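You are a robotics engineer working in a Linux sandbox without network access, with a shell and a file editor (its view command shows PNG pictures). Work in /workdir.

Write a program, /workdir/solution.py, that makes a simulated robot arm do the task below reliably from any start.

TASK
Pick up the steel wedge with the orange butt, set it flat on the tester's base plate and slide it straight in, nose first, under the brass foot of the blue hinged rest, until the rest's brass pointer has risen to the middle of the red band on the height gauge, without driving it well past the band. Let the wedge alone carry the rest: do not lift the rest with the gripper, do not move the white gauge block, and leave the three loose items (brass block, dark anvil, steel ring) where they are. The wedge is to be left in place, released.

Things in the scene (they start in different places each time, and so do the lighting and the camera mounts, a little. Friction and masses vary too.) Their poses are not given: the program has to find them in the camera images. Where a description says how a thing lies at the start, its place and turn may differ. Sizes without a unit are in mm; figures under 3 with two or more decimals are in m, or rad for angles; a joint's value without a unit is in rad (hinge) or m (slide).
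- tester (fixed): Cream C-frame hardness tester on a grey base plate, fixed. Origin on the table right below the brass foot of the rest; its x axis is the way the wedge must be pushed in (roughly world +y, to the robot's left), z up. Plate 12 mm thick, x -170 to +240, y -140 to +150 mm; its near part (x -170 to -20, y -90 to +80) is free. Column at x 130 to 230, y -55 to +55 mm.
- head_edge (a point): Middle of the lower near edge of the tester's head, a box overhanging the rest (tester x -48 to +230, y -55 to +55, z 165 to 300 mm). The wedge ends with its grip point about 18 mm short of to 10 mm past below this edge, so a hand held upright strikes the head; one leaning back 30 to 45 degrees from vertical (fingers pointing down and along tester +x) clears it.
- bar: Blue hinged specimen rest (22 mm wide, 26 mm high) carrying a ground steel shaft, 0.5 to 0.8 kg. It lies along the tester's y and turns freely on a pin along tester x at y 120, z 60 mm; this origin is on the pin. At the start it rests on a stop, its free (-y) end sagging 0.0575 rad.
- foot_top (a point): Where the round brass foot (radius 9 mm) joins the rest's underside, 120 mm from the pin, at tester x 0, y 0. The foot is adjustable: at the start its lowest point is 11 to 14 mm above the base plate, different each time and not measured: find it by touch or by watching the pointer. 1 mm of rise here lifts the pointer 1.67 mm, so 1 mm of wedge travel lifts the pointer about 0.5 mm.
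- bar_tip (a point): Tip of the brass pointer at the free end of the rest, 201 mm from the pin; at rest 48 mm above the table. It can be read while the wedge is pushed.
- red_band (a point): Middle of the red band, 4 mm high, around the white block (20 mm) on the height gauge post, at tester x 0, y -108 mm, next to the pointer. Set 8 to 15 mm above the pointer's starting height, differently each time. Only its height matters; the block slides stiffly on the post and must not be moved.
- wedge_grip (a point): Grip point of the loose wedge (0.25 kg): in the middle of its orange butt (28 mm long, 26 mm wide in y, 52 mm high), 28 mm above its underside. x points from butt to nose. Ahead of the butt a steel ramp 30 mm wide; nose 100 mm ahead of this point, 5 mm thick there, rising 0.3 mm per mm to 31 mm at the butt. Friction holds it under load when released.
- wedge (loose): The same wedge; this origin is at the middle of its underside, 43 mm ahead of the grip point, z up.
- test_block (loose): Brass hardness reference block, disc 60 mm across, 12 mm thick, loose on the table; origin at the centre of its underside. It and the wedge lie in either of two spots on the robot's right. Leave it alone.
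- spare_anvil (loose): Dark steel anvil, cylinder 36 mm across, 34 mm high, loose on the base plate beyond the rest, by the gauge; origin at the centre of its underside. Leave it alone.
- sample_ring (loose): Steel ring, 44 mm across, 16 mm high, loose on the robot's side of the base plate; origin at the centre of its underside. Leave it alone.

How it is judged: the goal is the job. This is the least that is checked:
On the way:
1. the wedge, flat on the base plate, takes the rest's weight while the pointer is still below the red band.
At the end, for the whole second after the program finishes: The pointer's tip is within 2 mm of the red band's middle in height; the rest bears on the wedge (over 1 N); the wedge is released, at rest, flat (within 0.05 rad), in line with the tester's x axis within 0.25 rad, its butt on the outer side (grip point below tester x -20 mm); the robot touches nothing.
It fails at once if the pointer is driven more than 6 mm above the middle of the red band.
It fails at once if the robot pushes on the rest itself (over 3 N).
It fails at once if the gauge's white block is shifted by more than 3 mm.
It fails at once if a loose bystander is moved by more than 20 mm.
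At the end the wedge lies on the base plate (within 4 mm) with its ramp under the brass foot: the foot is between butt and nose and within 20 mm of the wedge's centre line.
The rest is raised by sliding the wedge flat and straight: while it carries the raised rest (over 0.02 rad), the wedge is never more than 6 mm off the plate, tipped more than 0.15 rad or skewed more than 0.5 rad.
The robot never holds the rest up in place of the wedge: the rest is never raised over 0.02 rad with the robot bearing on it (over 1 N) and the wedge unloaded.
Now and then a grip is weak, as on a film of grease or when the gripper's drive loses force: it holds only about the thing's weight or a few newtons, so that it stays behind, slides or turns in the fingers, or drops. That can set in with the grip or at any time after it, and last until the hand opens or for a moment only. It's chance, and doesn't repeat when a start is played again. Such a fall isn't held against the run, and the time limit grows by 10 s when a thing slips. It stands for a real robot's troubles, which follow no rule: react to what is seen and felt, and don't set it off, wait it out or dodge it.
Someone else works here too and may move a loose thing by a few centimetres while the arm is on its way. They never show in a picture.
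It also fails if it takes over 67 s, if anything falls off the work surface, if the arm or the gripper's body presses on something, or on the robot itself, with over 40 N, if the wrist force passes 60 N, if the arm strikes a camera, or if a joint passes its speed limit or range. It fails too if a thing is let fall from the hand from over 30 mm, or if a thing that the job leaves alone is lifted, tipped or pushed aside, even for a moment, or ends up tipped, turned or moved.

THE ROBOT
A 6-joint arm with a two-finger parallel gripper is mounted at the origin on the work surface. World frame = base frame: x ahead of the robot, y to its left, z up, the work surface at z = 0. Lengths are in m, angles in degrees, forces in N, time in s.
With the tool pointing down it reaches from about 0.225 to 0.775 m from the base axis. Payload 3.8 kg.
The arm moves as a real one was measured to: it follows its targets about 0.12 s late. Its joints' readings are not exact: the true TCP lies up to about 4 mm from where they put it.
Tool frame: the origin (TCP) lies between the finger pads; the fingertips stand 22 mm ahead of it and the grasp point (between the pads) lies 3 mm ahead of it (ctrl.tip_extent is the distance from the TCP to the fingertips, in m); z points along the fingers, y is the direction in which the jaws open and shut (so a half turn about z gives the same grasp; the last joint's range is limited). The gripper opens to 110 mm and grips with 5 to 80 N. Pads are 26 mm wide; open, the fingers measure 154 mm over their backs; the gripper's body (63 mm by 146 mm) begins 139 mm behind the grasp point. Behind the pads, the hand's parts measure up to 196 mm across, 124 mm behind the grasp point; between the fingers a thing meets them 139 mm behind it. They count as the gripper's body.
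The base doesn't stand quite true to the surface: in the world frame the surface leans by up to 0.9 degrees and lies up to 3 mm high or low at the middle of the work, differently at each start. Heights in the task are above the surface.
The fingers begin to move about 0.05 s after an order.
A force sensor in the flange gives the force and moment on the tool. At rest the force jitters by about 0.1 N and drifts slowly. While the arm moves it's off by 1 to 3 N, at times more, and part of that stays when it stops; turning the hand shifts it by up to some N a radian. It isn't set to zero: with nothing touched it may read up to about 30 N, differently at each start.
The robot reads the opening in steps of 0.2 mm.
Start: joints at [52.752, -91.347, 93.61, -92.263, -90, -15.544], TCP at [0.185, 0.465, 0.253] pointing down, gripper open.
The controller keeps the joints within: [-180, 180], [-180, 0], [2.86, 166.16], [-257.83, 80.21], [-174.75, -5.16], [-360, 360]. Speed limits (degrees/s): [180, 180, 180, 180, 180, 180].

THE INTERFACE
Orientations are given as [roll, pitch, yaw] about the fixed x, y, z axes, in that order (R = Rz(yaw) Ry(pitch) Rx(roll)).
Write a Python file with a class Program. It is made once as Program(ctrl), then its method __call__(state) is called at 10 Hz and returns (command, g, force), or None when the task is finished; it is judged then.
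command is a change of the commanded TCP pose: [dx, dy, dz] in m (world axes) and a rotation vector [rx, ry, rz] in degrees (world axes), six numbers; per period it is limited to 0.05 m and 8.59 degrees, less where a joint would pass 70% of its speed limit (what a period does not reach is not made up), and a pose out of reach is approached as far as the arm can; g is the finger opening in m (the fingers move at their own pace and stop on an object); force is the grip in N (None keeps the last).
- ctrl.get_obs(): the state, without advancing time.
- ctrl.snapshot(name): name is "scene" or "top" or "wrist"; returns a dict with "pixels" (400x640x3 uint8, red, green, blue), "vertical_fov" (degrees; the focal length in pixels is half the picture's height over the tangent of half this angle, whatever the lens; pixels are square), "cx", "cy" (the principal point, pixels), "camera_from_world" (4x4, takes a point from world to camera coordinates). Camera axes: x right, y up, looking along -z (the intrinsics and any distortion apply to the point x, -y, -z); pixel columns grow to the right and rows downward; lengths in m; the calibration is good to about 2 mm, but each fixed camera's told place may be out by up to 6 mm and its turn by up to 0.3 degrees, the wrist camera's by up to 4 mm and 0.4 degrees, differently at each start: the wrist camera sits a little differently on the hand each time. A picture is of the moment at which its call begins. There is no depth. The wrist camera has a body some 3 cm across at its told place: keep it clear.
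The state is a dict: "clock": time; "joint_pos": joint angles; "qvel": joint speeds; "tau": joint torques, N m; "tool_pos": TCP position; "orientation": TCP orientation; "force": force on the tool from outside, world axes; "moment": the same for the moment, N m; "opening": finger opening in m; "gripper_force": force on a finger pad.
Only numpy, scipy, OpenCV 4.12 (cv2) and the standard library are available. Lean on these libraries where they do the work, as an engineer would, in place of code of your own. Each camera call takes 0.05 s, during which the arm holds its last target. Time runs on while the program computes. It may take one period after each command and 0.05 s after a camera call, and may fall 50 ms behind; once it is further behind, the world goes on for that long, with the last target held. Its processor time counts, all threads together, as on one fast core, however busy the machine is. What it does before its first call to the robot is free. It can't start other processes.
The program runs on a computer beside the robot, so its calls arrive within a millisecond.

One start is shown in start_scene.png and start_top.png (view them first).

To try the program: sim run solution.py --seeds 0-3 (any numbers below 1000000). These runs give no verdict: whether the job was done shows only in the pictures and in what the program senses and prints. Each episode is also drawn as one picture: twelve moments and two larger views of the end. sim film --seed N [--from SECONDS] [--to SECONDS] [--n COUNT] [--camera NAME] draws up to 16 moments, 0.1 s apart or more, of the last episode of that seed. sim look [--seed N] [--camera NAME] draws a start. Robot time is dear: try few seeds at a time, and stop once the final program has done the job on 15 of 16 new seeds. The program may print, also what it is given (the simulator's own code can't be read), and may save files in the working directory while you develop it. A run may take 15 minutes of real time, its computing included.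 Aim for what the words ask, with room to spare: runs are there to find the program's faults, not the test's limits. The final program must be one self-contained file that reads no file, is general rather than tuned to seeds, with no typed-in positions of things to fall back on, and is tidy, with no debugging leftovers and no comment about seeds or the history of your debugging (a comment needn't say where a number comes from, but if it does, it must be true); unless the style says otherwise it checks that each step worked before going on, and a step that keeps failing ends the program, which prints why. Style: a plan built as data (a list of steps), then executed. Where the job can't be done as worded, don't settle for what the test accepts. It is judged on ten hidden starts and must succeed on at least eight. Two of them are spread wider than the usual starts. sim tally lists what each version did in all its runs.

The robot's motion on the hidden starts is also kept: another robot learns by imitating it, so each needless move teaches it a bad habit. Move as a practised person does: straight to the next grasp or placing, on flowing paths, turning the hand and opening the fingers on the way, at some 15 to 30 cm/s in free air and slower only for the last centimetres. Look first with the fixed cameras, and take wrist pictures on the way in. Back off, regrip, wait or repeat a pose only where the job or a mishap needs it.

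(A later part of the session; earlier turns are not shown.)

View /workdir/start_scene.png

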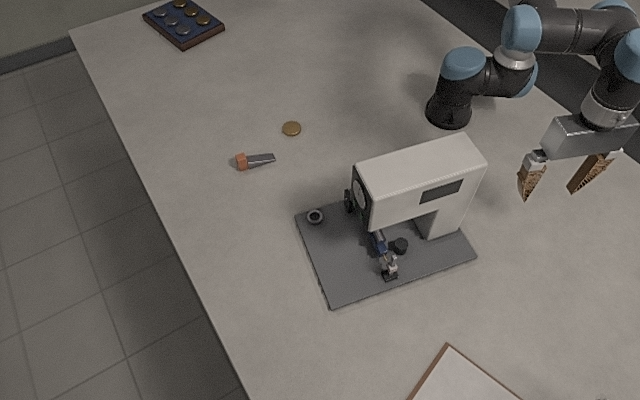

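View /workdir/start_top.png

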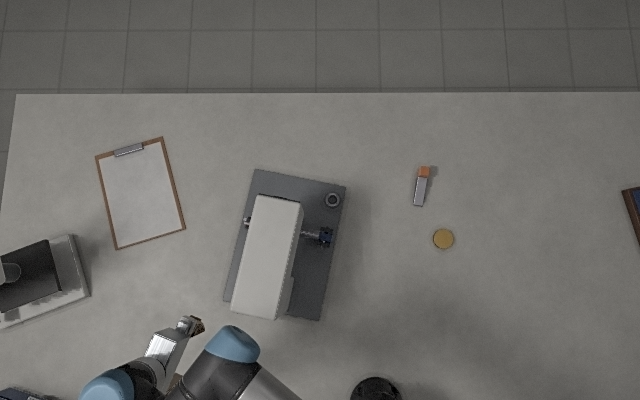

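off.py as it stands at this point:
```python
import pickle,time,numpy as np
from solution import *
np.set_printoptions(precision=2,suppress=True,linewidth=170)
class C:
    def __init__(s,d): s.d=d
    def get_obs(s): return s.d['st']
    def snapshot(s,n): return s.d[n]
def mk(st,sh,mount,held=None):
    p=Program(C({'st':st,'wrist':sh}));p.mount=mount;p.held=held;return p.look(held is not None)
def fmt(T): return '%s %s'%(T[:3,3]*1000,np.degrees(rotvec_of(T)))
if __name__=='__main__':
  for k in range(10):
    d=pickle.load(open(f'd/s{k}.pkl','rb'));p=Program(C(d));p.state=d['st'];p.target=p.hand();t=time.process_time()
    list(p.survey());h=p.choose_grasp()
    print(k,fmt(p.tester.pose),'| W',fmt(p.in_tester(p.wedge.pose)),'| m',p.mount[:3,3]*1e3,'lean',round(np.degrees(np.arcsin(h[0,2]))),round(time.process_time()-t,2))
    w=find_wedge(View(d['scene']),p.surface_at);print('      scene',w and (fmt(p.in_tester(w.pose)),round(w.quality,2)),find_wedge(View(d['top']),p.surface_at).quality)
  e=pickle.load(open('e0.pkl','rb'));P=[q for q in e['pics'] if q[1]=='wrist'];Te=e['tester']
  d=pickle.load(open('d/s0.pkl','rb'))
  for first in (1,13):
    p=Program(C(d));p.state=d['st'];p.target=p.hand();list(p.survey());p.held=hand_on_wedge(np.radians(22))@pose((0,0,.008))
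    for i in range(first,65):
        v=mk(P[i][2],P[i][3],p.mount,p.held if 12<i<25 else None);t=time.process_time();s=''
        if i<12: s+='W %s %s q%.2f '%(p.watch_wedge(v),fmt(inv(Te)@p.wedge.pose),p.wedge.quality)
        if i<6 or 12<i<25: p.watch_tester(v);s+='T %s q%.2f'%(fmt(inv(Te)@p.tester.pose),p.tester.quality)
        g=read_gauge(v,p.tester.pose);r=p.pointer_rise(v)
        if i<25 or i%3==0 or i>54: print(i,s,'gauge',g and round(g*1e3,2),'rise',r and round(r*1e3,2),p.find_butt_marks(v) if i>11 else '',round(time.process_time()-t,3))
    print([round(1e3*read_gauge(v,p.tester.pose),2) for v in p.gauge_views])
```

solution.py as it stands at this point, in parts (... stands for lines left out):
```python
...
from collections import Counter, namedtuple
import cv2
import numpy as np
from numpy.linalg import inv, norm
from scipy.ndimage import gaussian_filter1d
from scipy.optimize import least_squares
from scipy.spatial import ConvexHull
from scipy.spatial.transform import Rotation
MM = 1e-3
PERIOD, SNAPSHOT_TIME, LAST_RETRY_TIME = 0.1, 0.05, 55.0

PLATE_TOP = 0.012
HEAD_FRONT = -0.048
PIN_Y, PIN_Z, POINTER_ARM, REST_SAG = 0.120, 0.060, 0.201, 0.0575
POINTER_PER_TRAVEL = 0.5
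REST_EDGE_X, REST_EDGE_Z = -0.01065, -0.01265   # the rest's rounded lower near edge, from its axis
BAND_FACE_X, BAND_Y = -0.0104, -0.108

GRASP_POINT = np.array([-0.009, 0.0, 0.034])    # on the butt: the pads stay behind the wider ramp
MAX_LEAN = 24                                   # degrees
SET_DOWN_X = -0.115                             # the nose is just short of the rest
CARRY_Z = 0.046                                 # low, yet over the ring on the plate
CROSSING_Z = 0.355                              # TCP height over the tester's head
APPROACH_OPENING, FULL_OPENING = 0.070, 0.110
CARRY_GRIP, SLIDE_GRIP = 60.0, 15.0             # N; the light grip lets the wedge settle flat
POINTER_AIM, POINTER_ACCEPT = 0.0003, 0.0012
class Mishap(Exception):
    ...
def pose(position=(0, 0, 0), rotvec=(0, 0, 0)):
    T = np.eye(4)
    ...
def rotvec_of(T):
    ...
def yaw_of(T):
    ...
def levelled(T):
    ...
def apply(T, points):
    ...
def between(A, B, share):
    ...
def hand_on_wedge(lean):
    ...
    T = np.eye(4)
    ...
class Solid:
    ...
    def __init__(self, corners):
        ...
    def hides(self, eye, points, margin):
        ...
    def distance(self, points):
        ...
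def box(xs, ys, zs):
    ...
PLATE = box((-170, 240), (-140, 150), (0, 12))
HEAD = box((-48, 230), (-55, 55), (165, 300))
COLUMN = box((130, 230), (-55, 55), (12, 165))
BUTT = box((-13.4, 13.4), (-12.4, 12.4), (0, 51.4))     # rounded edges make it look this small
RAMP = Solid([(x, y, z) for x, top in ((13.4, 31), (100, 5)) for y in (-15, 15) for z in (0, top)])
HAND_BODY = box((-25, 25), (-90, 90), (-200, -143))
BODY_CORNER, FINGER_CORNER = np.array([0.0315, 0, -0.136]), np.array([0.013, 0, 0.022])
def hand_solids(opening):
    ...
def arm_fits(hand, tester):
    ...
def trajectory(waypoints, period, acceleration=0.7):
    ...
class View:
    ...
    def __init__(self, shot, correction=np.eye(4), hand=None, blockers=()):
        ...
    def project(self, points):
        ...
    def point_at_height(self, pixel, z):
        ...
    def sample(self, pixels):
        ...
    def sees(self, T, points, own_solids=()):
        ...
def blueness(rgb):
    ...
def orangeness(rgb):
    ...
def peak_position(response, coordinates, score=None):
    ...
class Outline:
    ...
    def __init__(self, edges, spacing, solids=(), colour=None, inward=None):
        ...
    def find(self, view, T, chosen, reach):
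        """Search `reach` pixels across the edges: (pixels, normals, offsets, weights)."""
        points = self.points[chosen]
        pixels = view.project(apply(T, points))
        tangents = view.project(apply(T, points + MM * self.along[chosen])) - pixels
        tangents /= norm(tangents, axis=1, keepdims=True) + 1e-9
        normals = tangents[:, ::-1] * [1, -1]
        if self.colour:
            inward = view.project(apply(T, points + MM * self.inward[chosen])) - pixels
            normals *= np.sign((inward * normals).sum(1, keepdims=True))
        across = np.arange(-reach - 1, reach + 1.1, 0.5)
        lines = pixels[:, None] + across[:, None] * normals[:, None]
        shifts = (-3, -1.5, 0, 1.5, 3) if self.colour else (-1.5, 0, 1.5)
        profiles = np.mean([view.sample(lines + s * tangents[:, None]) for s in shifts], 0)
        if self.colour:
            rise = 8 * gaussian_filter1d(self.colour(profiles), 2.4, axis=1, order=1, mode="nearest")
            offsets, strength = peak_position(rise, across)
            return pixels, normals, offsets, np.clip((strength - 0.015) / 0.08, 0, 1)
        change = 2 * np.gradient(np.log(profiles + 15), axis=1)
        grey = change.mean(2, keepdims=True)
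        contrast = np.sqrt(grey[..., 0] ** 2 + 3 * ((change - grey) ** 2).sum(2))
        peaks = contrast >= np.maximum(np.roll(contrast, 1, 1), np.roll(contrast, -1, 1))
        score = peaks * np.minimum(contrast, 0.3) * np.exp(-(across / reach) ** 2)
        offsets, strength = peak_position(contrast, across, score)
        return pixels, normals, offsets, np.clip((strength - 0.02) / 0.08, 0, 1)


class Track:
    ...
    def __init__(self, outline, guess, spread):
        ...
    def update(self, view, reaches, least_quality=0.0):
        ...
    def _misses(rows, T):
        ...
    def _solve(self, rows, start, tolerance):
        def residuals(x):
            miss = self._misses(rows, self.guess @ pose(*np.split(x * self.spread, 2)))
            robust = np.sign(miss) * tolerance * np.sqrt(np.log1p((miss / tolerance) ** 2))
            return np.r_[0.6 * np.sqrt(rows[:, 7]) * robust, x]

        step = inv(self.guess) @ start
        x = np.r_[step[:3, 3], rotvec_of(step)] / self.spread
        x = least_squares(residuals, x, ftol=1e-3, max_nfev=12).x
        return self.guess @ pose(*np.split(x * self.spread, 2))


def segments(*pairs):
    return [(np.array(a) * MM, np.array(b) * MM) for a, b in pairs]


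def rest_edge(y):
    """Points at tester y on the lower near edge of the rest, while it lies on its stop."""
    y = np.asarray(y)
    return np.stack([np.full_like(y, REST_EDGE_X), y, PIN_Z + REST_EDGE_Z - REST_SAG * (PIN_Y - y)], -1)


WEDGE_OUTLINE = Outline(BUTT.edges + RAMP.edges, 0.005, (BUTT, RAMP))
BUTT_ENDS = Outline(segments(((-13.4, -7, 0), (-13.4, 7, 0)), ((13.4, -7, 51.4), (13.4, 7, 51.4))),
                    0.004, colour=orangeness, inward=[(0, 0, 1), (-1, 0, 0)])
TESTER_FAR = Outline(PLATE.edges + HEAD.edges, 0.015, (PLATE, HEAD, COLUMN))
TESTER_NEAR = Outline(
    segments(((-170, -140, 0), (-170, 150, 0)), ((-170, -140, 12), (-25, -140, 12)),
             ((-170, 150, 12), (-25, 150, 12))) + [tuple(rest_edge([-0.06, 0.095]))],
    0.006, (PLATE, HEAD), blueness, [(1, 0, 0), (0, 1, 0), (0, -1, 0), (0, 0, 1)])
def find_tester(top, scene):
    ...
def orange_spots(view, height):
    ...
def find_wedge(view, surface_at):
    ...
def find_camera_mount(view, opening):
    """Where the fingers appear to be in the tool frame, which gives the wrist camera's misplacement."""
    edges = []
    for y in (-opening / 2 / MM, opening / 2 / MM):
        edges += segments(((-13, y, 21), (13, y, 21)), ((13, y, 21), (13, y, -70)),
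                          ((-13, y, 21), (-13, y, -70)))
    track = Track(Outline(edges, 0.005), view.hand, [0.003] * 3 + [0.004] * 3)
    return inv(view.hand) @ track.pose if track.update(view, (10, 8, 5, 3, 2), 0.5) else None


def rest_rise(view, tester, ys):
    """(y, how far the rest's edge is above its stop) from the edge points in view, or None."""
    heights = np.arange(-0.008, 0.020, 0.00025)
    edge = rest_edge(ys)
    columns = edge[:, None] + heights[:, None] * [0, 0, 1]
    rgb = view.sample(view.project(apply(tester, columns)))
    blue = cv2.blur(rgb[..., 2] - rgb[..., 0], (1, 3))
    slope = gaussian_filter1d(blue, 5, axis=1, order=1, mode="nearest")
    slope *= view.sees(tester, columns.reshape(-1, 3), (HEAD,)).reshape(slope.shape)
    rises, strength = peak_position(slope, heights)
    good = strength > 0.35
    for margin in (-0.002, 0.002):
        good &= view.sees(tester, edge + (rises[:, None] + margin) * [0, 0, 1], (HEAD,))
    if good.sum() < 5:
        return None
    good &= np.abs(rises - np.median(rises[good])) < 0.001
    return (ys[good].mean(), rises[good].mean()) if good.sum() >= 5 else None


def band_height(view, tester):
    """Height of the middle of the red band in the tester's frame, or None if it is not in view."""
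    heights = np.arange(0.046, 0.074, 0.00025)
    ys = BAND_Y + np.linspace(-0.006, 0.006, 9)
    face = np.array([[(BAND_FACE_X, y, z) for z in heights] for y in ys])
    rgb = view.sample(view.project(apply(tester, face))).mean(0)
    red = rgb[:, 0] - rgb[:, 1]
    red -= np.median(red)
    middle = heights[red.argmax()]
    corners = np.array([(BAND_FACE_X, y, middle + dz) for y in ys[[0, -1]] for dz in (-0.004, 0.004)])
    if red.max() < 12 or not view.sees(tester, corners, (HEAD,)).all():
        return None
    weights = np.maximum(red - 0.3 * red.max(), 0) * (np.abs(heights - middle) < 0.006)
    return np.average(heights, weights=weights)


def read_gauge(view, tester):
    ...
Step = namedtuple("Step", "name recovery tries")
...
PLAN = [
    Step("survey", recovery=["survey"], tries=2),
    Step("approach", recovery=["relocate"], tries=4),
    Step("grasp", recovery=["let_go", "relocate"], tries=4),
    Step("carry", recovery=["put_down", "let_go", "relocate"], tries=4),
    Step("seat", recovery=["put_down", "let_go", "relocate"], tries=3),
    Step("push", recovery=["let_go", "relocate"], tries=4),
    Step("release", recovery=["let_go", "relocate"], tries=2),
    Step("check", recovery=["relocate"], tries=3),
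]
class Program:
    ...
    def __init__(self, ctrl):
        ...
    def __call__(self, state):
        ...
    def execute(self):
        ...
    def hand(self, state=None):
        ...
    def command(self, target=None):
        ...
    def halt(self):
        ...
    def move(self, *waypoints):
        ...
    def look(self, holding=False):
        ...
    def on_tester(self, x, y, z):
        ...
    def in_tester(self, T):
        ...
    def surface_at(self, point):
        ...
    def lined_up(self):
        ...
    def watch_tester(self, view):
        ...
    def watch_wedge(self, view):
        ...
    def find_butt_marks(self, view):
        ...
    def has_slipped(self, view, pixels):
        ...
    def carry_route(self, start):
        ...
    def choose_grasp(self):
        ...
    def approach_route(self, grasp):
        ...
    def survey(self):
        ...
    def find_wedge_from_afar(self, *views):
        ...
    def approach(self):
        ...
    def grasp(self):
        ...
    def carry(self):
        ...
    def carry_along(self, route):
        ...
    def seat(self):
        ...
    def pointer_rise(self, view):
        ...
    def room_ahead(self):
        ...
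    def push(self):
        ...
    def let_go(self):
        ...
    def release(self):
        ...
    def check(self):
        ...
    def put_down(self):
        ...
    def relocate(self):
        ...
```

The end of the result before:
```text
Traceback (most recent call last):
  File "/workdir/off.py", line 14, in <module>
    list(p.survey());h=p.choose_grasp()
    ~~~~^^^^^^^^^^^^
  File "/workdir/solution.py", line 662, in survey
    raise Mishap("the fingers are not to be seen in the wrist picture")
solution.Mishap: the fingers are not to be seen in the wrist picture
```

```bash
cd /workdir; python3 - <<'E'
s=open('solution.py').read()
s=s.replace('''    edges = []
    for y in (-opening''','''    view.blockers, edges = [], []
    for y in (-opening''')
open('solution.py','w').write(s)
E
OMP_NUM_THREADS=1 python3 off.py; wc solution.py
```

```text
0 [565. 125.   0.] [  0.   0. 160.] | W [-204.33  223.4    -0.  ] [ 0.  0. 24.] | m [-0. -0.  0.] lean 24 0.19
      scene ('[-188.29  225.44    0.  ] [ 0.  0. 24.]', np.float32(0.86)) 0.8686033
  888  5280 43386 solution.py
Traceback (most recent call last):
  File "/workdir/off.py", line 14, in <module>
    list(p.survey());h=p.choose_grasp()
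    ~~~~^^^^^^^^^^^^
  File "/workdir/solution.py", line 662, in survey
    raise Mishap("the fingers are not to be seen in the wrist picture")
solution.Mishap: the fingers are not to be seen in the wrist picture
```

```bash
cd /workdir; python3 - <<'E'
s=open('solution.py').read()
a=s.index('        def residuals(x):');b=s.index('def segments')
s=s[:a]+'''        def moved(x):
            return start @ pose(*np.split(x * self.spread, 2))

        def residuals(x):
            T = moved(x)
            miss, stray = self._misses(rows, T), inv(self.guess) @ T
            robust = np.sign(miss) * tolerance * np.sqrt(np.log1p((miss / tolerance) ** 2))
            return np.r_[0.6 * np.sqrt(rows[:, 7]) * robust, np.r_[stray[:3, 3], rotvec_of(stray)] / self.spread]

        return moved(least_squares(residuals, np.zeros(6), ftol=1e-2, max_nfev=8).x)


'''+s[b:]
open('solution.py','w').write(s)
E
OMP_NUM_THREADS=1 python3 off.py
```

```text
0 [558.11 124.46  -0.01] [  0.     0.   160.92] | W [-203.43  221.92   -0.15] [ 0.    0.   22.45] | m [ 1.29 -1.36 -0.57] lean 24 0.32
      scene ('[-193.98  226.84   -0.02] [ 0.01  0.   22.57]', np.float32(0.97)) 0.9672131
1 [574.77 222.68  -0.17] [  0.     0.   174.21] | W [-134.93  403.71   -0.01] [-0.    0.   16.07] | m [ 0.82  2.33 -0.44] lean 22 0.22
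      scene ('[-146.38  409.35   -0.  ] [-0.    0.   17.69]', np.float32(0.99)) 0.9750764
2 [582.47 262.5   -0.09] [  0.     0.   166.52] | W [-204.49  412.95   -0.27] [ 0.01  0.   21.38] | m [-0.46  0.49 -0.65] lean 24 0.27
      scene ('[-195.    410.45   -0.2 ] [-0.01  0.02 22.16]', np.float32(0.97)) 0.94262296
3 [489.13 249.32  -0.03] [  -0.    -0.  -179.3] | W [-27.11 466.18  -0.47] [  0.01   0.01 -16.46] | m [-0.04  0.96 -0.13] lean 24 0.22
      scene ('[-34.29 462.99   0.13] [ -0.    -0.01 -15.77]', np.float32(0.97)) 0.8032787
4 [630.47 214.99  -0.23] [  -0.    -0.  -179.7] | W [111.53 358.72   0.13] [-0.01 -0.01 12.36] | m [-0.92 -1.94 -0.51] lean 13 0.27
      scene ('[118.81 354.79   0.07] [-0.    0.01 13.58]', np.float32(0.95)) 0.9758065
5 [566.61 170.33  -0.05] [  0.     0.   161.34] | W [-21.01 359.71  -0.48] [ 0.01  0.01 -9.89] | m [ 2.2  -1.89  1.18] lean 24 0.23
      scene ('[-25.21 357.19  -0.17] [ 0.    0.02 -8.75]', np.float32(1.0)) 0.852459
6 [616.42 162.56  -0.06] [  0.     0.   167.09] | W [-145.88  307.54   -0.17] [  0.01   0.   -21.79] | m [-0.68 -2.4  -1.06] lean 20 0.24
      scene ('[-136.04  311.8    -0.08] [  0.02   0.   -20.6 ]', np.float32(1.0)) 0.9672131
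7 [485.64 145.73  -0.03] [  -0.    -0.  -177.3] | W [ -8.52 325.29  -0.05] [0.   0.   1.23] | m [ 1.49 -0.68 -0.24] lean 23 0.24
      scene ('[-12.41 321.86  -0.19] [0.   0.02 0.22]', np.float32(0.92)) 0.93276185
8 [527.42 336.85  -0.22] [  0.     0.   161.68] | W [-155.08  541.69    0.05] [-0.01 -0.    1.21] | m [-1.04  3.45 -1.68] lean 24 0.32
      scene ('[-154.51  533.09   -0.27] [-0.01  0.01  1.27]', np.float32(0.96)) 0.972157
9 [564.97 294.01  -0.07] [  0.     0.   170.26] | W [  2.95 495.4   -0.23] [-0.    0.01  6.6 ] | m [-3.05  0.34 -1.68] lean 24 0.24
      scene ('[-13.07 496.59  -0.11] [-0.01  0.02  7.79]', np.float32(0.94)) 0.9458954
1 W True [-189.58  227.82   -0.6 ] [ 0.    0.   21.91] q0.91 T [13.54 -0.1   2.34] [-0.09  0.04 -0.05] q0.50 gauge None rise 0.33  0.062
2 W True [-189.63  227.6    -0.36] [-0.01  0.02 22.05] q0.78 T [13.14  0.05  3.58] [-0.11  0.02  0.07] q0.47 gauge None rise -0.65  0.03
3 W True [-189.72  227.2     0.22] [-0.03  0.05 22.25] q0.85 T [12.84  0.11  4.42] [-0.11 -0.03  0.11] q0.45 gauge 6.68 rise -0.54  0.04
4 W True [-189.83  226.85    0.72] [-0.05  0.08 22.42] q0.86 T [12.5   0.08  5.06] [-0.12 -0.05  0.14] q0.53 gauge None rise -1.15  0.024
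5 W True [-189.89  226.72    0.94] [-0.07  0.1  22.48] q0.88 T [12.3   0.15  5.43] [-0.17 -0.07  0.15] q0.52 gauge None rise -1.44  0.024
6 W True [-189.87  226.72    0.94] [-0.06  0.12 22.51] q0.89  gauge None rise -1.15  0.017
7 W True [-189.8   226.81    0.91] [-0.08  0.11 22.46] q0.88  gauge None rise -0.84  0.017
8 W True [-189.78  226.84    0.98] [-0.09  0.14 22.44] q0.93  gauge None rise -0.88  0.017
9 W True [-189.74  226.9     0.96] [-0.11  0.13 22.4 ] q0.85  gauge None rise None  0.017
10 W True [-189.7   226.91    1.  ] [-0.15  0.11 22.4 ] q0.85  gauge None rise None  0.016
11 W True [-189.65  226.94    0.99] [-0.18  0.1  22.39] q0.82  gauge None rise None  0.017
12  gauge None rise None [-3.37  2.05] 0.007
13 T [12.3   0.15  5.43] [-0.17 -0.07  0.15] q0.14 gauge None rise None [-2.81  2.08] 0.017
14 T [12.3   0.15  5.43] [-0.17 -0.07  0.15] q0.22 gauge None rise None [-3.47  2.44] 0.023
15 T [12.15  0.33  5.72] [-0.2  -0.1   0.14] q0.39 gauge None rise None [-3.13  2.17] 0.018
16 T [12.15  0.45  5.75] [-0.19 -0.14  0.12] q0.42 gauge None rise -1.47 [-3.1  1.6] 0.015
17 T [12.08  0.51  5.9 ] [-0.26 -0.15  0.12] q0.54 gauge None rise -1.25 [-3.17  1.65] 0.016
18 T [12.05  0.55  5.95] [-0.29 -0.15  0.12] q0.35 gauge 7.28 rise -1.61 [-2.9   1.95] 0.026
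19 T [12.05  0.55  5.95] [-0.29 -0.15  0.12] q0.18 gauge 7.8 rise None [-4.87  2.75] 0.029
20 T [12.05  0.55  5.95] [-0.29 -0.15  0.12] q0.12 gauge None rise None [-3.38  2.74] 0.028
21 T [12.05  0.55  5.95] [-0.29 -0.15  0.12] q0.09 gauge None rise None [-2.7   2.59] 0.018
22 T [12.05  0.55  5.95] [-0.29 -0.15  0.12] q0.08 gauge None rise -1.45 [-2.91  1.01] 0.018
23 T [12.05  0.55  5.95] [-0.29 -0.15  0.12] q0.12 gauge None rise -1.69 [-3.22  1.44] 0.017
24 T [12.05  0.55  5.95] [-0.29 -0.15  0.12] q0.12 gauge None rise -2.13 [-4.48  1.35] 0.018
27  gauge None rise -1.97 [-3.88  1.32] 0.006
30  gauge None rise -2.02 [-3.39  1.67] 0.007
33  gauge None rise -1.98 [-3.54  1.65] 0.007
36  gauge None rise -2.05 [-3.27  1.58] 0.006
39  gauge None rise -2.2 [-3.43  1.12] 0.007
42  gauge None rise -2.01 [-2.96  0.87] 0.007
45  gauge None rise -2.27 [-3.29  0.63] 0.006
48  gauge None rise -2.04 [-2.94  0.54] 0.007
51  gauge None rise -2.22 [-3.07  0.54] 0.006
54  gauge None rise -2.59 [-3.09  0.5 ] 0.006
55  gauge None rise -2.52 [-3.37  0.41] 0.006
56  gauge None rise -1.59 [-3.05  0.36] 0.006
57  gauge None rise -1.52 [-4.79  1.37] 0.006
58  gauge None rise -1.54 [-4.9  1.2] 0.007
59  gauge None rise -1.68 [-5.92  4.45] 0.007
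60  gauge None rise -1.32 [-10.73   4.8 ] 0.007
61  gauge None rise -1.42 [ inf 0.19] 0.006
62  gauge None rise -1.26 [inf inf] 0.006
63  gauge None rise -1.23 [  inf -5.34] 0.011
64  gauge None rise None [  inf -1.07] 0.011
[np.float64(6.56), np.float64(7.28), np.float64(7.8)]
13 T [ 5.72  3.63 -0.5 ] [ 0.    0.   -0.32] q0.15 gauge None rise None [-2.81  2.08] 0.028
14 T [ 5.72  3.63 -0.5 ] [ 0.    0.   -0.32] q0.24 gauge None rise None [-3.47  2.44] 0.025
15 T [14.18  2.03  4.41] [-0.03  0.03 -0.28] q0.44 gauge None rise None [-3.13  2.17] 0.026
16 T [13.09  1.87  4.99] [-0.06  0.01 -0.2 ] q0.40 gauge None rise -1.08 [-3.1  1.6] 0.022
17 T [13.16  1.61  5.22] [-0.18 -0.01 -0.03] q0.48 gauge None rise -1.34 [-3.17  1.65] 0.022
18 T [12.26  1.87  5.81] [-0.24 -0.02  0.04] q0.35 gauge 7.44 rise -1.67 [-2.9   1.95] 0.029
19 T [12.26  1.87  5.81] [-0.24 -0.02  0.04] q0.15 gauge 7.95 rise None [-4.87  2.75] 0.028
20 T [12.26  1.87  5.81] [-0.24 -0.02  0.04] q0.11 gauge None rise None [-3.38  2.74] 0.027
21 T [12.26  1.87  5.81] [-0.24 -0.02  0.04] q0.09 gauge None rise None [-2.7   2.59] 0.015
22 T [12.26  1.87  5.81] [-0.24 -0.02  0.04] q0.07 gauge None rise -1.51 [-2.91  1.01] 0.015
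23 T [12.26  1.87  5.81] [-0.24 -0.02  0.04] q0.14 gauge None rise -1.74 [-3.22  1.44] 0.016
24 T [12.26  1.87  5.81] [-0.24 -0.02  0.04] q0.14 gauge None rise -2.11 [-4.48  1.35] 0.015
27  gauge None rise -1.96 [-3.88  1.32] 0.006
30  gauge None rise -1.99 [-3.39  1.67] 0.006
33  gauge None rise -1.98 [-3.54  1.65] 0.006
36  gauge None rise -2.05 [-3.27  1.58] 0.006
39  gauge None rise -2.19 [-3.43  1.12] 0.006
42  gauge None rise -2.04 [-2.96  0.87] 0.006
45  gauge None rise -2.26 [-3.29  0.63] 0.006
48  gauge None rise -2.05 [-2.94  0.54] 0.006
51  gauge None rise -2.23 [-3.07  0.54] 0.006
54  gauge None rise -2.61 [-3.09  0.5 ] 0.006
55  gauge None rise -2.52 [-3.37  0.41] 0.006
56  gauge None rise -1.64 [-3.05  0.36] 0.006
57  gauge None rise -1.55 [-4.79  1.37] 0.007
58  gauge None rise -1.6 [-4.9  1.2] 0.007
59  gauge None rise -1.76 [-5.92  4.45] 0.007
60  gauge None rise -1.41 [-10.73   4.8 ] 0.007
61  gauge None rise -1.54 [ inf 0.19] 0.007
62  gauge None rise -1.4 [inf inf] 0.007
63  gauge None rise -1.71 [  inf -5.34] 0.011
64  gauge None rise None [  inf -1.07] 0.011
[np.float64(7.44), np.float64(7.95)]
```

```bash
cd /workdir; cat > off2.py <<'E'
from off import *
e=pickle.load(open('e0.pkl','rb'));P=[q for q in e['pics'] if q[1]=='wrist'];Te=e['tester']
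d=pickle.load(open('d/s0.pkl','rb'))
p=Program(C(d));p.state=d['st'];p.target=p.hand();list(p.survey());p.held=hand_on_wedge(np.radians(22))@pose((0,0,.008))
V={i:mk(P[i][2],P[i][3],p.mount,p.held if 12<i<25 else None) for i in list(range(1,6))+list(range(13,26))+[45,64]}
for i in V:
    if i<25:p.watch_tester(V[i])
T=p.tester.pose
for i in (2,5,16,18,20,22,24,45):
    v=V[i];seen=v.sees(T,TESTER_NEAR.points,TESTER_NEAR.solids);_,_,o,w=TESTER_NEAR.find(v,T,seen,4);j=np.flatnonzero(seen)//24
    print(i,*['%5.2f/%4.2f w%.2f n%2d'%(np.median(o[j==k]),np.std(o[j==k]),np.mean(w[j==k]),(j==k).sum()) if (j==k).any() else ' '*20 for k in range(4)],sep=' | ')
o=[]
for i in (2,3,18,19):
    v=V[i];row=[]
    for x in (-.0108,0):
        ys=np.arange(-.125,-.035,.0001);zs=np.arange(.08,.03,-.0001);Y,Z=np.meshgrid(ys,zs)
        uv=v.project(apply(T,np.dstack([Y*0+x,Y,Z]))).astype('f4');im=np.clip(cv2.remap(v.rgb,uv,None,cv2.INTER_CUBIC)[...,::-1]*1.2,0,255).astype('u1').copy()
        for z in range(0,500,50): im[z,::8]=(0,255,0)
        for z in range(50,900,100): im[::8,z]=(0,255,0)
        row.append(im)
    o.append(np.hstack(row))
cv2.imwrite('a.png',np.vstack(o))
E
python3 off2.py
```

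View /workdir/a.png

```text
2 | -0.47/0.50 w0.19 n18 |  0.87/0.17 w0.08 n17 |  0.56/0.24 w0.16 n24 |  0.10/0.19 w1.00 n24
5 | -0.36/0.48 w0.08 n21 |                      |  0.28/0.63 w0.21 n18 | -0.00/1.00 w0.96 n24
16 | -0.45/0.45 w0.03 n14 |                      | -0.58/1.49 w0.24 n18 |  0.02/0.56 w1.00 n17
18 | -0.15/0.64 w0.05 n21 | -0.29/0.14 w0.06 n 4 |  0.26/1.19 w0.44 n 9 |  0.04/0.69 w0.93 n13
20 | -0.55/0.90 w0.07 n24 |  0.18/0.39 w0.07 n24 |  2.24/2.19 w0.12 n19 |  0.48/0.00 w0.99 n 1
22 | -1.67/1.18 w0.07 n24 |  0.20/0.34 w0.05 n24 |  2.76/0.23 w0.13 n24 | -0.02/0.05 w1.00 n 2
24 | -1.31/1.19 w0.04 n24 |  0.51/0.45 w0.04 n24 |  3.14/0.23 w0.11 n24 | -0.63/0.61 w1.00 n 8
45 | -0.30/1.36 w0.04 n24 |  0.85/0.46 w0.06 n24 |  3.39/0.11 w0.08 n24 | -0.91/0.58 w1.00 n 7
```

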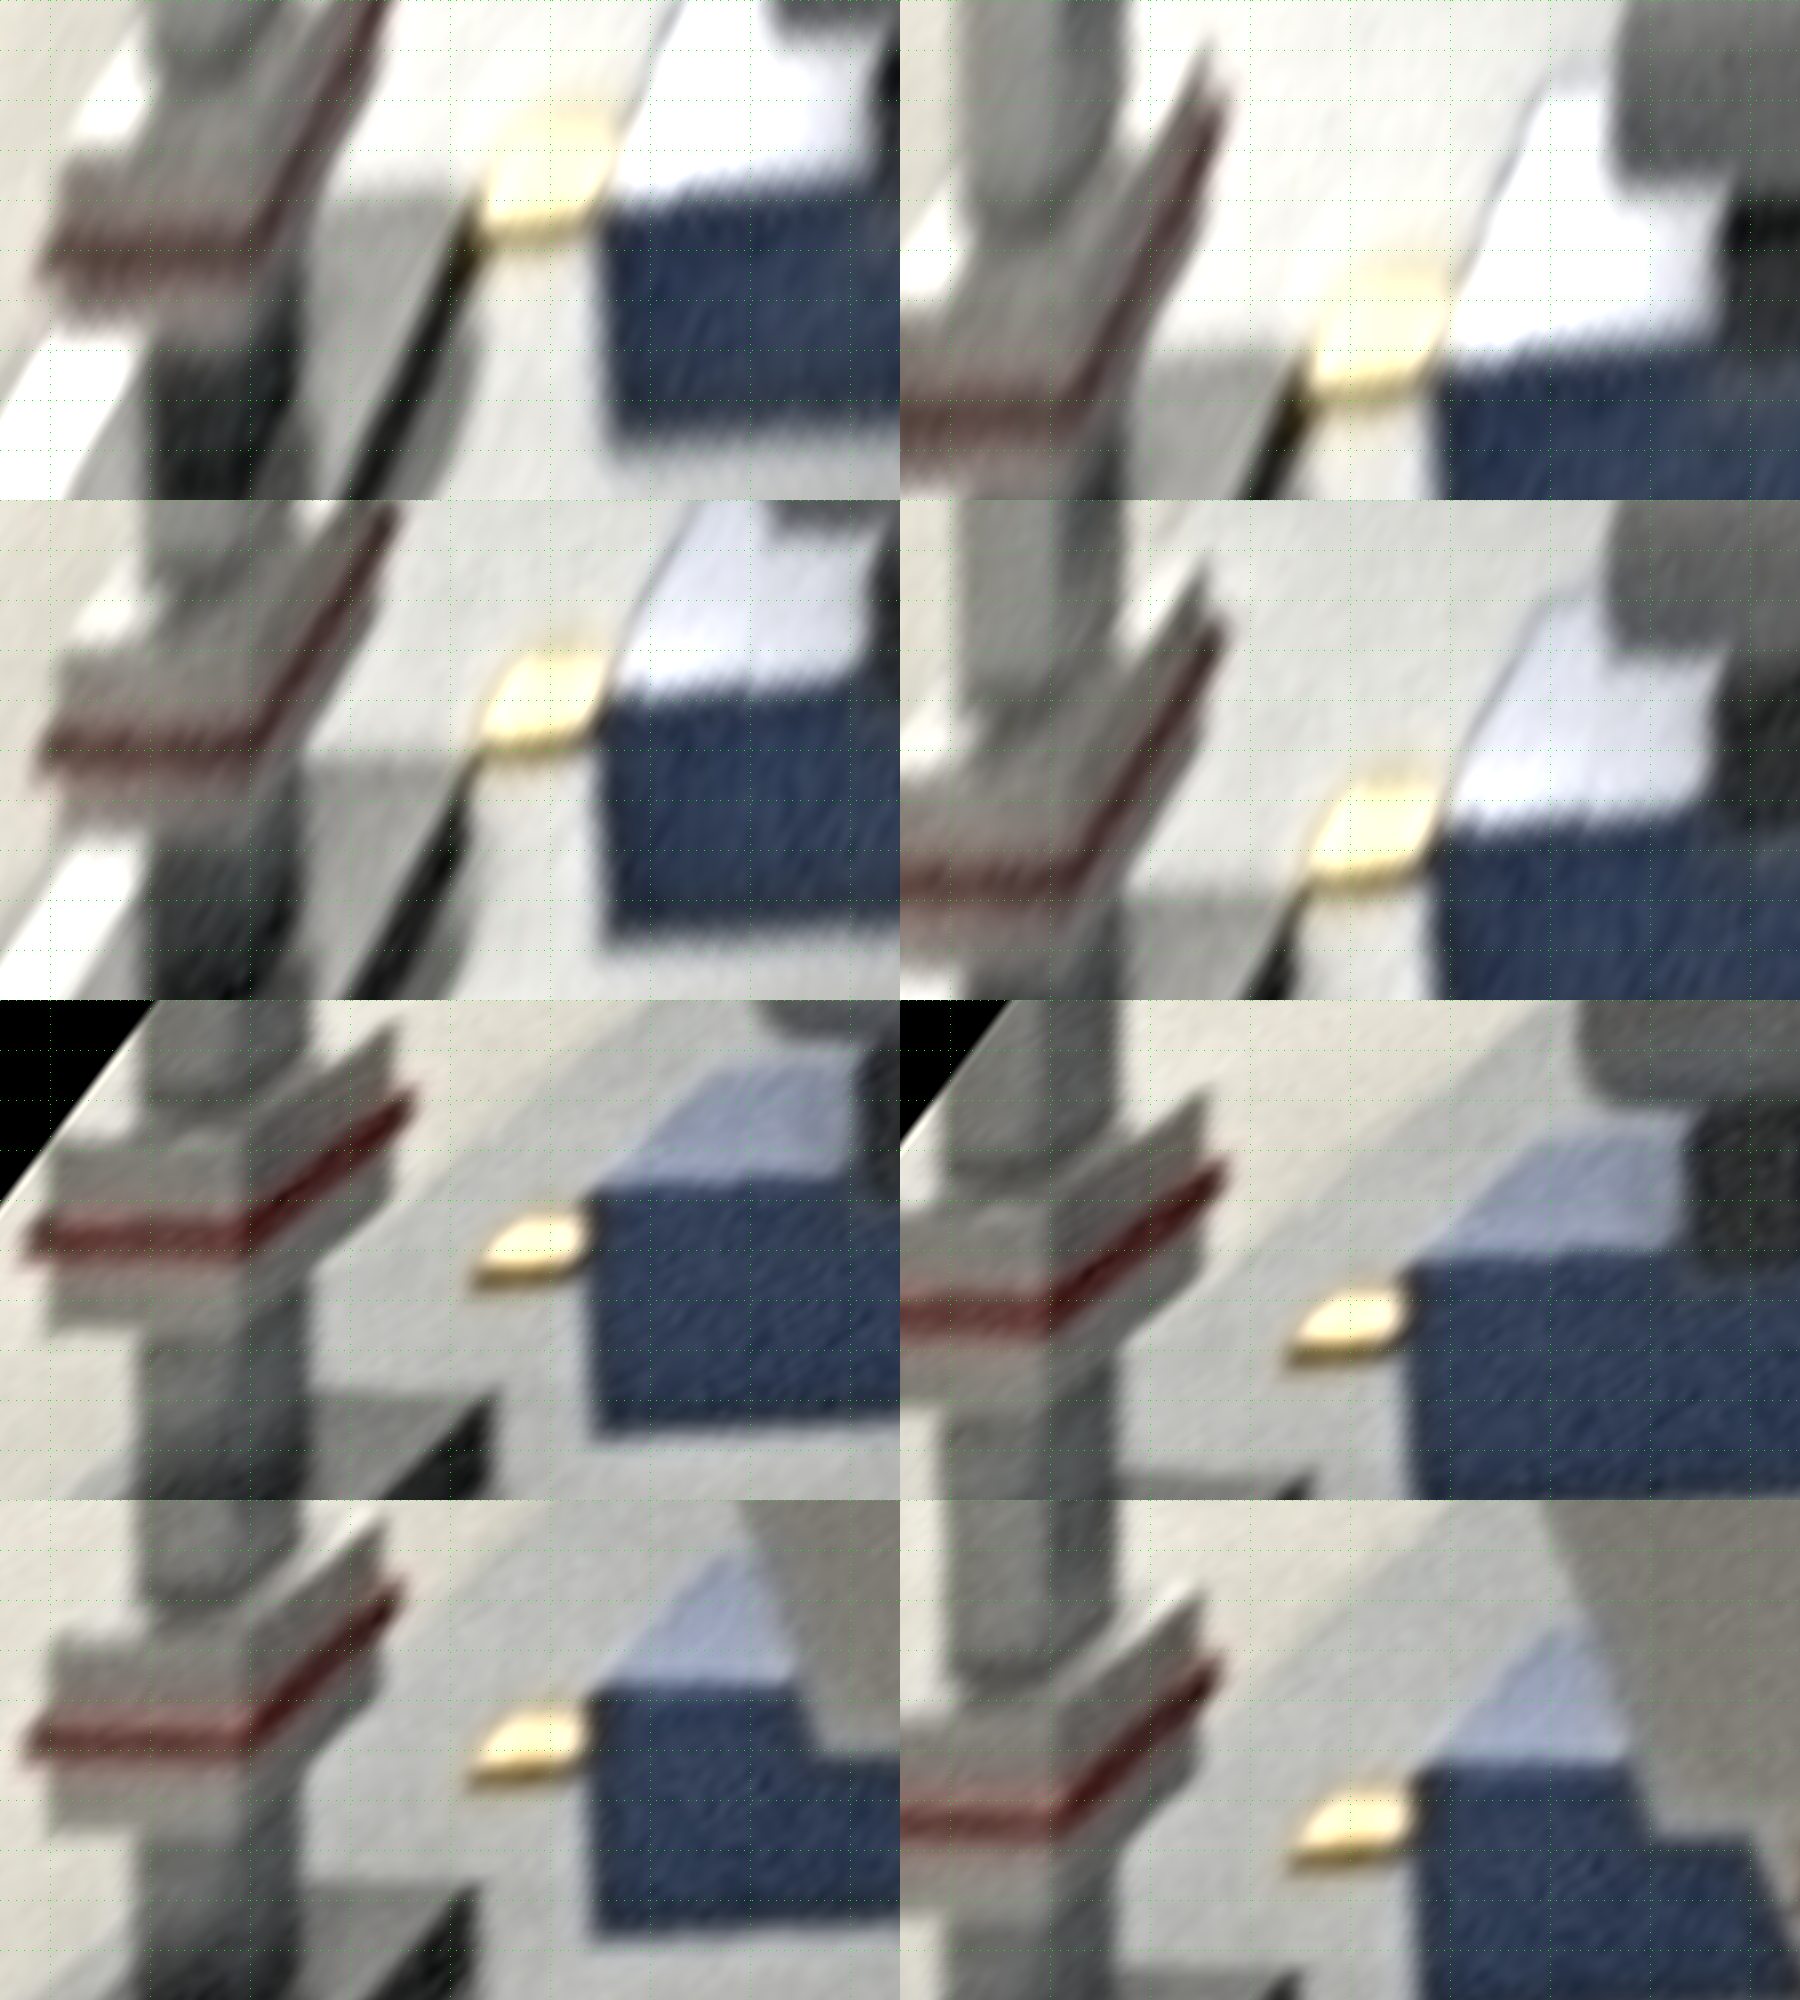

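```bash
cd /workdir; python3 - <<'E'
s=open('solution.py').read()
a=s.index('def rest_rise');b=s.index('def band_height')
s=s[:a]+'''def rest_rise(view, tester, ys):
    """(y, how far the rest's edge is above its stop) from the edge points in view, or None.

    The edge is told by the blue that begins there and placed by the sharper drop in red light.
    """
    heights = np.arange(-0.008, 0.020, 0.00025)
    edge = rest_edge(ys)
    columns = edge[:, None] + heights[:, None] * [0, 0, 1]
    rgb = cv2.blur(view.sample(view.project(apply(tester, columns))), (1, 3))
    seen = view.sees(tester, columns.reshape(-1, 3), (HEAD,)).reshape(len(ys), -1)
    blue = gaussian_filter1d(rgb[..., 2] - rgb[..., 0], 5, axis=1, order=1, mode="nearest")
    rough, strength = peak_position(blue * seen, heights)
    good = strength > 0.35
    if good.sum() < 5:
        return None
    middle = np.median(rough[good])
    near = np.abs(heights - middle + 0.0005) < 0.003
    red = -gaussian_filter1d((rgb[..., 0] / 100) ** 2, 2.5, axis=1, order=1, mode="nearest")
    rises, drop = peak_position(red[:, near], heights[near])
    good &= seen[:, near].all(1) & (np.abs(rough - middle) < 0.0015) & (drop > 0)
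    if good.sum() < 5:
        return None
    good &= drop > 0.4 * np.percentile(drop[good], 80)
    return ys[good].mean(), np.median(rises[good])


'''+s[b:]
s=s.replace("np.clip((strength - 0.015) / 0.08, 0, 1)","np.clip((strength - 0.008) / 0.04, 0, 1)")
s=s.replace("[tuple(rest_edge([-0.06, 0.095]))]","[tuple(rest_edge([-0.06, 0.095]) + [0, 0, MM])]")
s=s.replace("BAND_FACE_X, BAND_Y = -0.0104","BAND_FACE_X, BAND_Y = -0.0105").replace("red.max() < 12","red.max() < 9")
s=s.replace("REST_EDGE_X, REST_EDGE_Z = -0.01065, -0.01265   # the rest's rounded lower near edge, from its axis","REST_EDGE_X, REST_EDGE_Z = -0.011, -0.013       # the rest's lower near edge, from its axis")
open('solution.py','w').write(s)
s=open('off.py').read().replace('for k in range(10)','for k in range(0)')
open('off.py','w').write(s)
E
OMP_NUM_THREADS=1 python3 off.py; python3 off2.py
```

```text
1 W True [-189.58  227.82   -0.6 ] [ 0.    0.   21.91] q0.91 T [12.79 -0.06  3.3 ] [-0.05  0.05 -0.01] q0.94 gauge None rise -1.48  0.084
2 W True [-189.63  227.6    -0.36] [-0.01  0.02 22.05] q0.78 T [12.62  0.03  4.02] [-0.02 -0.01  0.06] q0.92 gauge None rise -1.07  0.051
3 W True [-189.72  227.2     0.22] [-0.03  0.05 22.25] q0.85 T [12.53 -0.03  4.48] [ 0.04 -0.13  0.04] q0.89 gauge 8.21 rise -0.85  0.068
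4 W True [-189.83  226.85    0.72] [-0.05  0.08 22.42] q0.86 T [12.47 -0.01  4.76] [ 0.06 -0.19  0.07] q0.92 gauge None rise -0.62  0.043
5 W True [-189.89  226.72    0.94] [-0.07  0.1  22.48] q0.88 T [12.45  0.1   4.97] [ 0.01 -0.24  0.1 ] q0.85 gauge None rise 0.26  0.041
6 W True [-189.87  226.72    0.94] [-0.06  0.12 22.51] q0.89  gauge None rise 0.65  0.027
7 W True [-189.8   226.81    0.91] [-0.08  0.11 22.46] q0.88  gauge None rise 0.11  0.03
8 W True [-189.78  226.84    0.98] [-0.09  0.14 22.44] q0.93  gauge None rise 0.65  0.029
9 W True [-189.74  226.9     0.96] [-0.11  0.13 22.4 ] q0.85  gauge None rise None  0.029
10 W True [-189.7   226.91    1.  ] [-0.15  0.11 22.4 ] q0.85  gauge None rise None  0.03
11 W True [-189.65  226.94    0.99] [-0.18  0.1  22.39] q0.82  gauge None rise None  0.029
12  gauge None rise None [-3.37  2.05] 0.009
13 T [12.52  0.13  4.97] [-0.07 -0.3   0.06] q0.45 gauge None rise None [-2.81  2.08] 0.024
14 T [12.54  0.17  5.01] [-0.1  -0.33  0.04] q0.47 gauge None rise None [-3.47  2.44] 0.027
15 T [12.52  0.27  5.12] [-0.17 -0.37  0.01] q0.67 gauge None rise None [-3.13  2.17] 0.026
16 T [12.48  0.32  5.2 ] [-0.21 -0.39 -0.02] q0.75 gauge None rise 0.14 [-3.1  1.6] 0.025
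17 T [12.47  0.36  5.3 ] [-0.24 -0.41 -0.01] q0.82 gauge None rise 0.55 [-3.17  1.65] 0.024
18 T [12.46  0.37  5.35] [-0.28 -0.4   0.  ] q0.65 gauge 8.16 rise -0.2 [-2.9   1.95] 0.039
19 T [12.35  0.28  5.46] [-0.38 -0.36 -0.02] q0.59 gauge 8.68 rise None [-4.87  2.75] 0.042
20 T [12.36  0.12  5.47] [-0.4  -0.39 -0.05] q0.51 gauge None rise None [-3.38  2.74] 0.04
21 T [12.46 -0.06  5.44] [-0.43 -0.43 -0.08] q0.44 gauge None rise None [-2.7   2.59] 0.029
22 T [12.59 -0.26  5.37] [-0.48 -0.52 -0.13] q0.48 gauge None rise None [-2.91  1.01] 0.03
23 T [12.8  -0.48  5.25] [-0.55 -0.63 -0.19] q0.47 gauge None rise -0.47 [-3.22  1.44] 0.03
24 T [12.96 -0.68  5.1 ] [-0.65 -0.72 -0.27] q0.62 gauge None rise -0.23 [-4.48  1.35] 0.027
27  gauge None rise -0.2 [-3.88  1.32] 0.009
30  gauge None rise -0.22 [-3.39  1.67] 0.008
33  gauge None rise -0.27 [-3.54  1.65] 0.007
36  gauge None rise 0.67 [-3.27  1.58] 0.006
39  gauge None rise -0.4 [-3.43  1.12] 0.007
42  gauge None rise -0.45 [-2.96  0.87] 0.006
45  gauge None rise 0.26 [-3.29  0.63] 0.006
48  gauge None rise 0.48 [-2.94  0.54] 0.006
51  gauge None rise 0.54 [-3.07  0.54] 0.006
54  gauge None rise -1.1 [-3.09  0.5 ] 0.006
55  gauge None rise -0.72 [-3.37  0.41] 0.006
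56  gauge None rise 0.59 [-3.05  0.36] 0.006
57  gauge None rise 0.03 [-4.79  1.37] 0.007
58  gauge None rise 0.1 [-4.9  1.2] 0.006
59  gauge None rise -0.09 [-5.92  4.45] 0.006
60  gauge None rise -0.04 [-10.73   4.34] 0.006
61  gauge None rise -0.04 [ inf 0.19] 0.006
62  gauge None rise 0.34 [  inf -9.75] 0.006
63  gauge None rise 0.42 [  inf -5.34] 0.01
64  gauge None rise None [  inf -1.07] 0.01
[np.float64(8.18), np.float64(8.1), np.float64(8.7)]
13 T [11.86  8.49  3.9 ] [ 0.04  0.01 -0.4 ] q0.35 gauge None rise None [-2.81  2.08] 0.03
14 T [10.46  8.84  5.8 ] [ 0.01 -0.03 -0.35] q0.54 gauge None rise None [-3.47  2.44] 0.023
15 T [10.63  8.88  6.02] [-0.07 -0.05 -0.28] q0.58 gauge None rise None [-3.13  2.17] 0.023
16 T [11.    9.06  6.06] [-0.13 -0.09 -0.21] q0.55 gauge None rise 0.74 [-3.1  1.6] 0.017
17 T [11.39  9.49  6.18] [-0.26 -0.14 -0.05] q0.59 gauge None rise 0.17 [-3.17  1.65] 0.016
18 T [11.57  9.63  6.15] [-0.29 -0.15  0.  ] q0.46 gauge 9.42 rise -0.23 [-2.9   1.95] 0.026
19 T [11.57  9.63  6.15] [-0.29 -0.15  0.  ] q0.25 gauge 10.03 rise None [-4.87  2.75] 0.025
20 T [11.57  9.63  6.15] [-0.29 -0.15  0.  ] q0.22 gauge None rise None [-3.38  2.74] 0.015
21 T [11.57  9.63  6.15] [-0.29 -0.15  0.  ] q0.19 gauge None rise -0.49 [-2.7   2.59] 0.015
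22 T [11.57  9.63  6.15] [-0.29 -0.15  0.  ] q0.20 gauge None rise None [-2.91  1.01] 0.017
23 T [11.57  9.63  6.15] [-0.29 -0.15  0.  ] q0.26 gauge None rise -0.31 [-3.22  1.44] 0.016
24 T [11.57  9.63  6.15] [-0.29 -0.15  0.  ] q0.22 gauge None rise -0.33 [-4.48  1.35] 0.015
27  gauge None rise -0.38 [-3.88  1.32] 0.006
30  gauge None rise -0.4 [-3.39  1.67] 0.006
33  gauge None rise -0.39 [-3.54  1.65] 0.006
36  gauge None rise -0.42 [-3.27  1.58] 0.006
39  gauge None rise -0.55 [-3.43  1.12] 0.007
42  gauge None rise -0.53 [-2.96  0.87] 0.006
45  gauge None rise -0.53 [-3.29  0.63] 0.006
48  gauge None rise -0.64 [-2.94  0.54] 0.007
51  gauge None rise -0.37 [-3.07  0.54] 0.006
54  gauge None rise -0.93 [-3.09  0.5 ] 0.006
55  gauge None rise -0.58 [-3.37  0.41] 0.006
56  gauge None rise 0.74 [-3.05  0.36] 0.007
57  gauge None rise 0.03 [-4.79  1.37] 0.006
58  gauge None rise 0.05 [-4.9  1.2] 0.006
59  gauge None rise -0.06 [-5.92  4.45] 0.006
60  gauge None rise 0.16 [-10.73   4.34] 0.006
61  gauge None rise 0.13 [ inf 0.19] 0.006
62  gauge None rise -0.06 [  inf -9.75] 0.006
63  gauge None rise -0.25 [  inf -5.34] 0.01
64  gauge None rise -0.57 [  inf -1.07] 0.01
[np.float64(9.42), np.float64(10.03)]
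2 | -0.89/0.34 w0.56 n18 |  1.03/0.17 w0.34 n17 | -0.01/0.18 w0.50 n24 |  0.09/0.23 w1.00 n24
5 | -0.15/0.48 w0.33 n21 |                      | -0.07/0.59 w0.55 n18 |  0.11/0.65 w0.96 n24
16 |  0.12/0.45 w0.22 n14 |                      | -0.59/1.59 w0.55 n19 |  0.38/0.59 w1.00 n17
18 |  0.23/0.73 w0.27 n21 |  0.13/0.12 w0.30 n 4 |  0.37/1.23 w0.69 n 9 |  0.13/0.59 w0.98 n13
20 | -0.30/0.69 w0.32 n24 | -0.20/0.34 w0.32 n24 |  1.17/1.70 w0.40 n19 |  0.65/0.00 w1.00 n 1
22 | -1.11/0.97 w0.31 n24 |  0.07/0.32 w0.28 n24 |  0.97/0.39 w0.45 n24 |  0.07/0.12 w1.00 n 2
24 | -0.66/1.13 w0.25 n24 |  0.21/0.34 w0.24 n24 |  1.05/0.51 w0.46 n24 | -0.51/0.60 w1.00 n 8
45 |  0.12/1.30 w0.25 n24 |  0.56/0.38 w0.30 n24 |  1.21/0.56 w0.45 n24 | -0.63/0.54 w1.00 n 7
```

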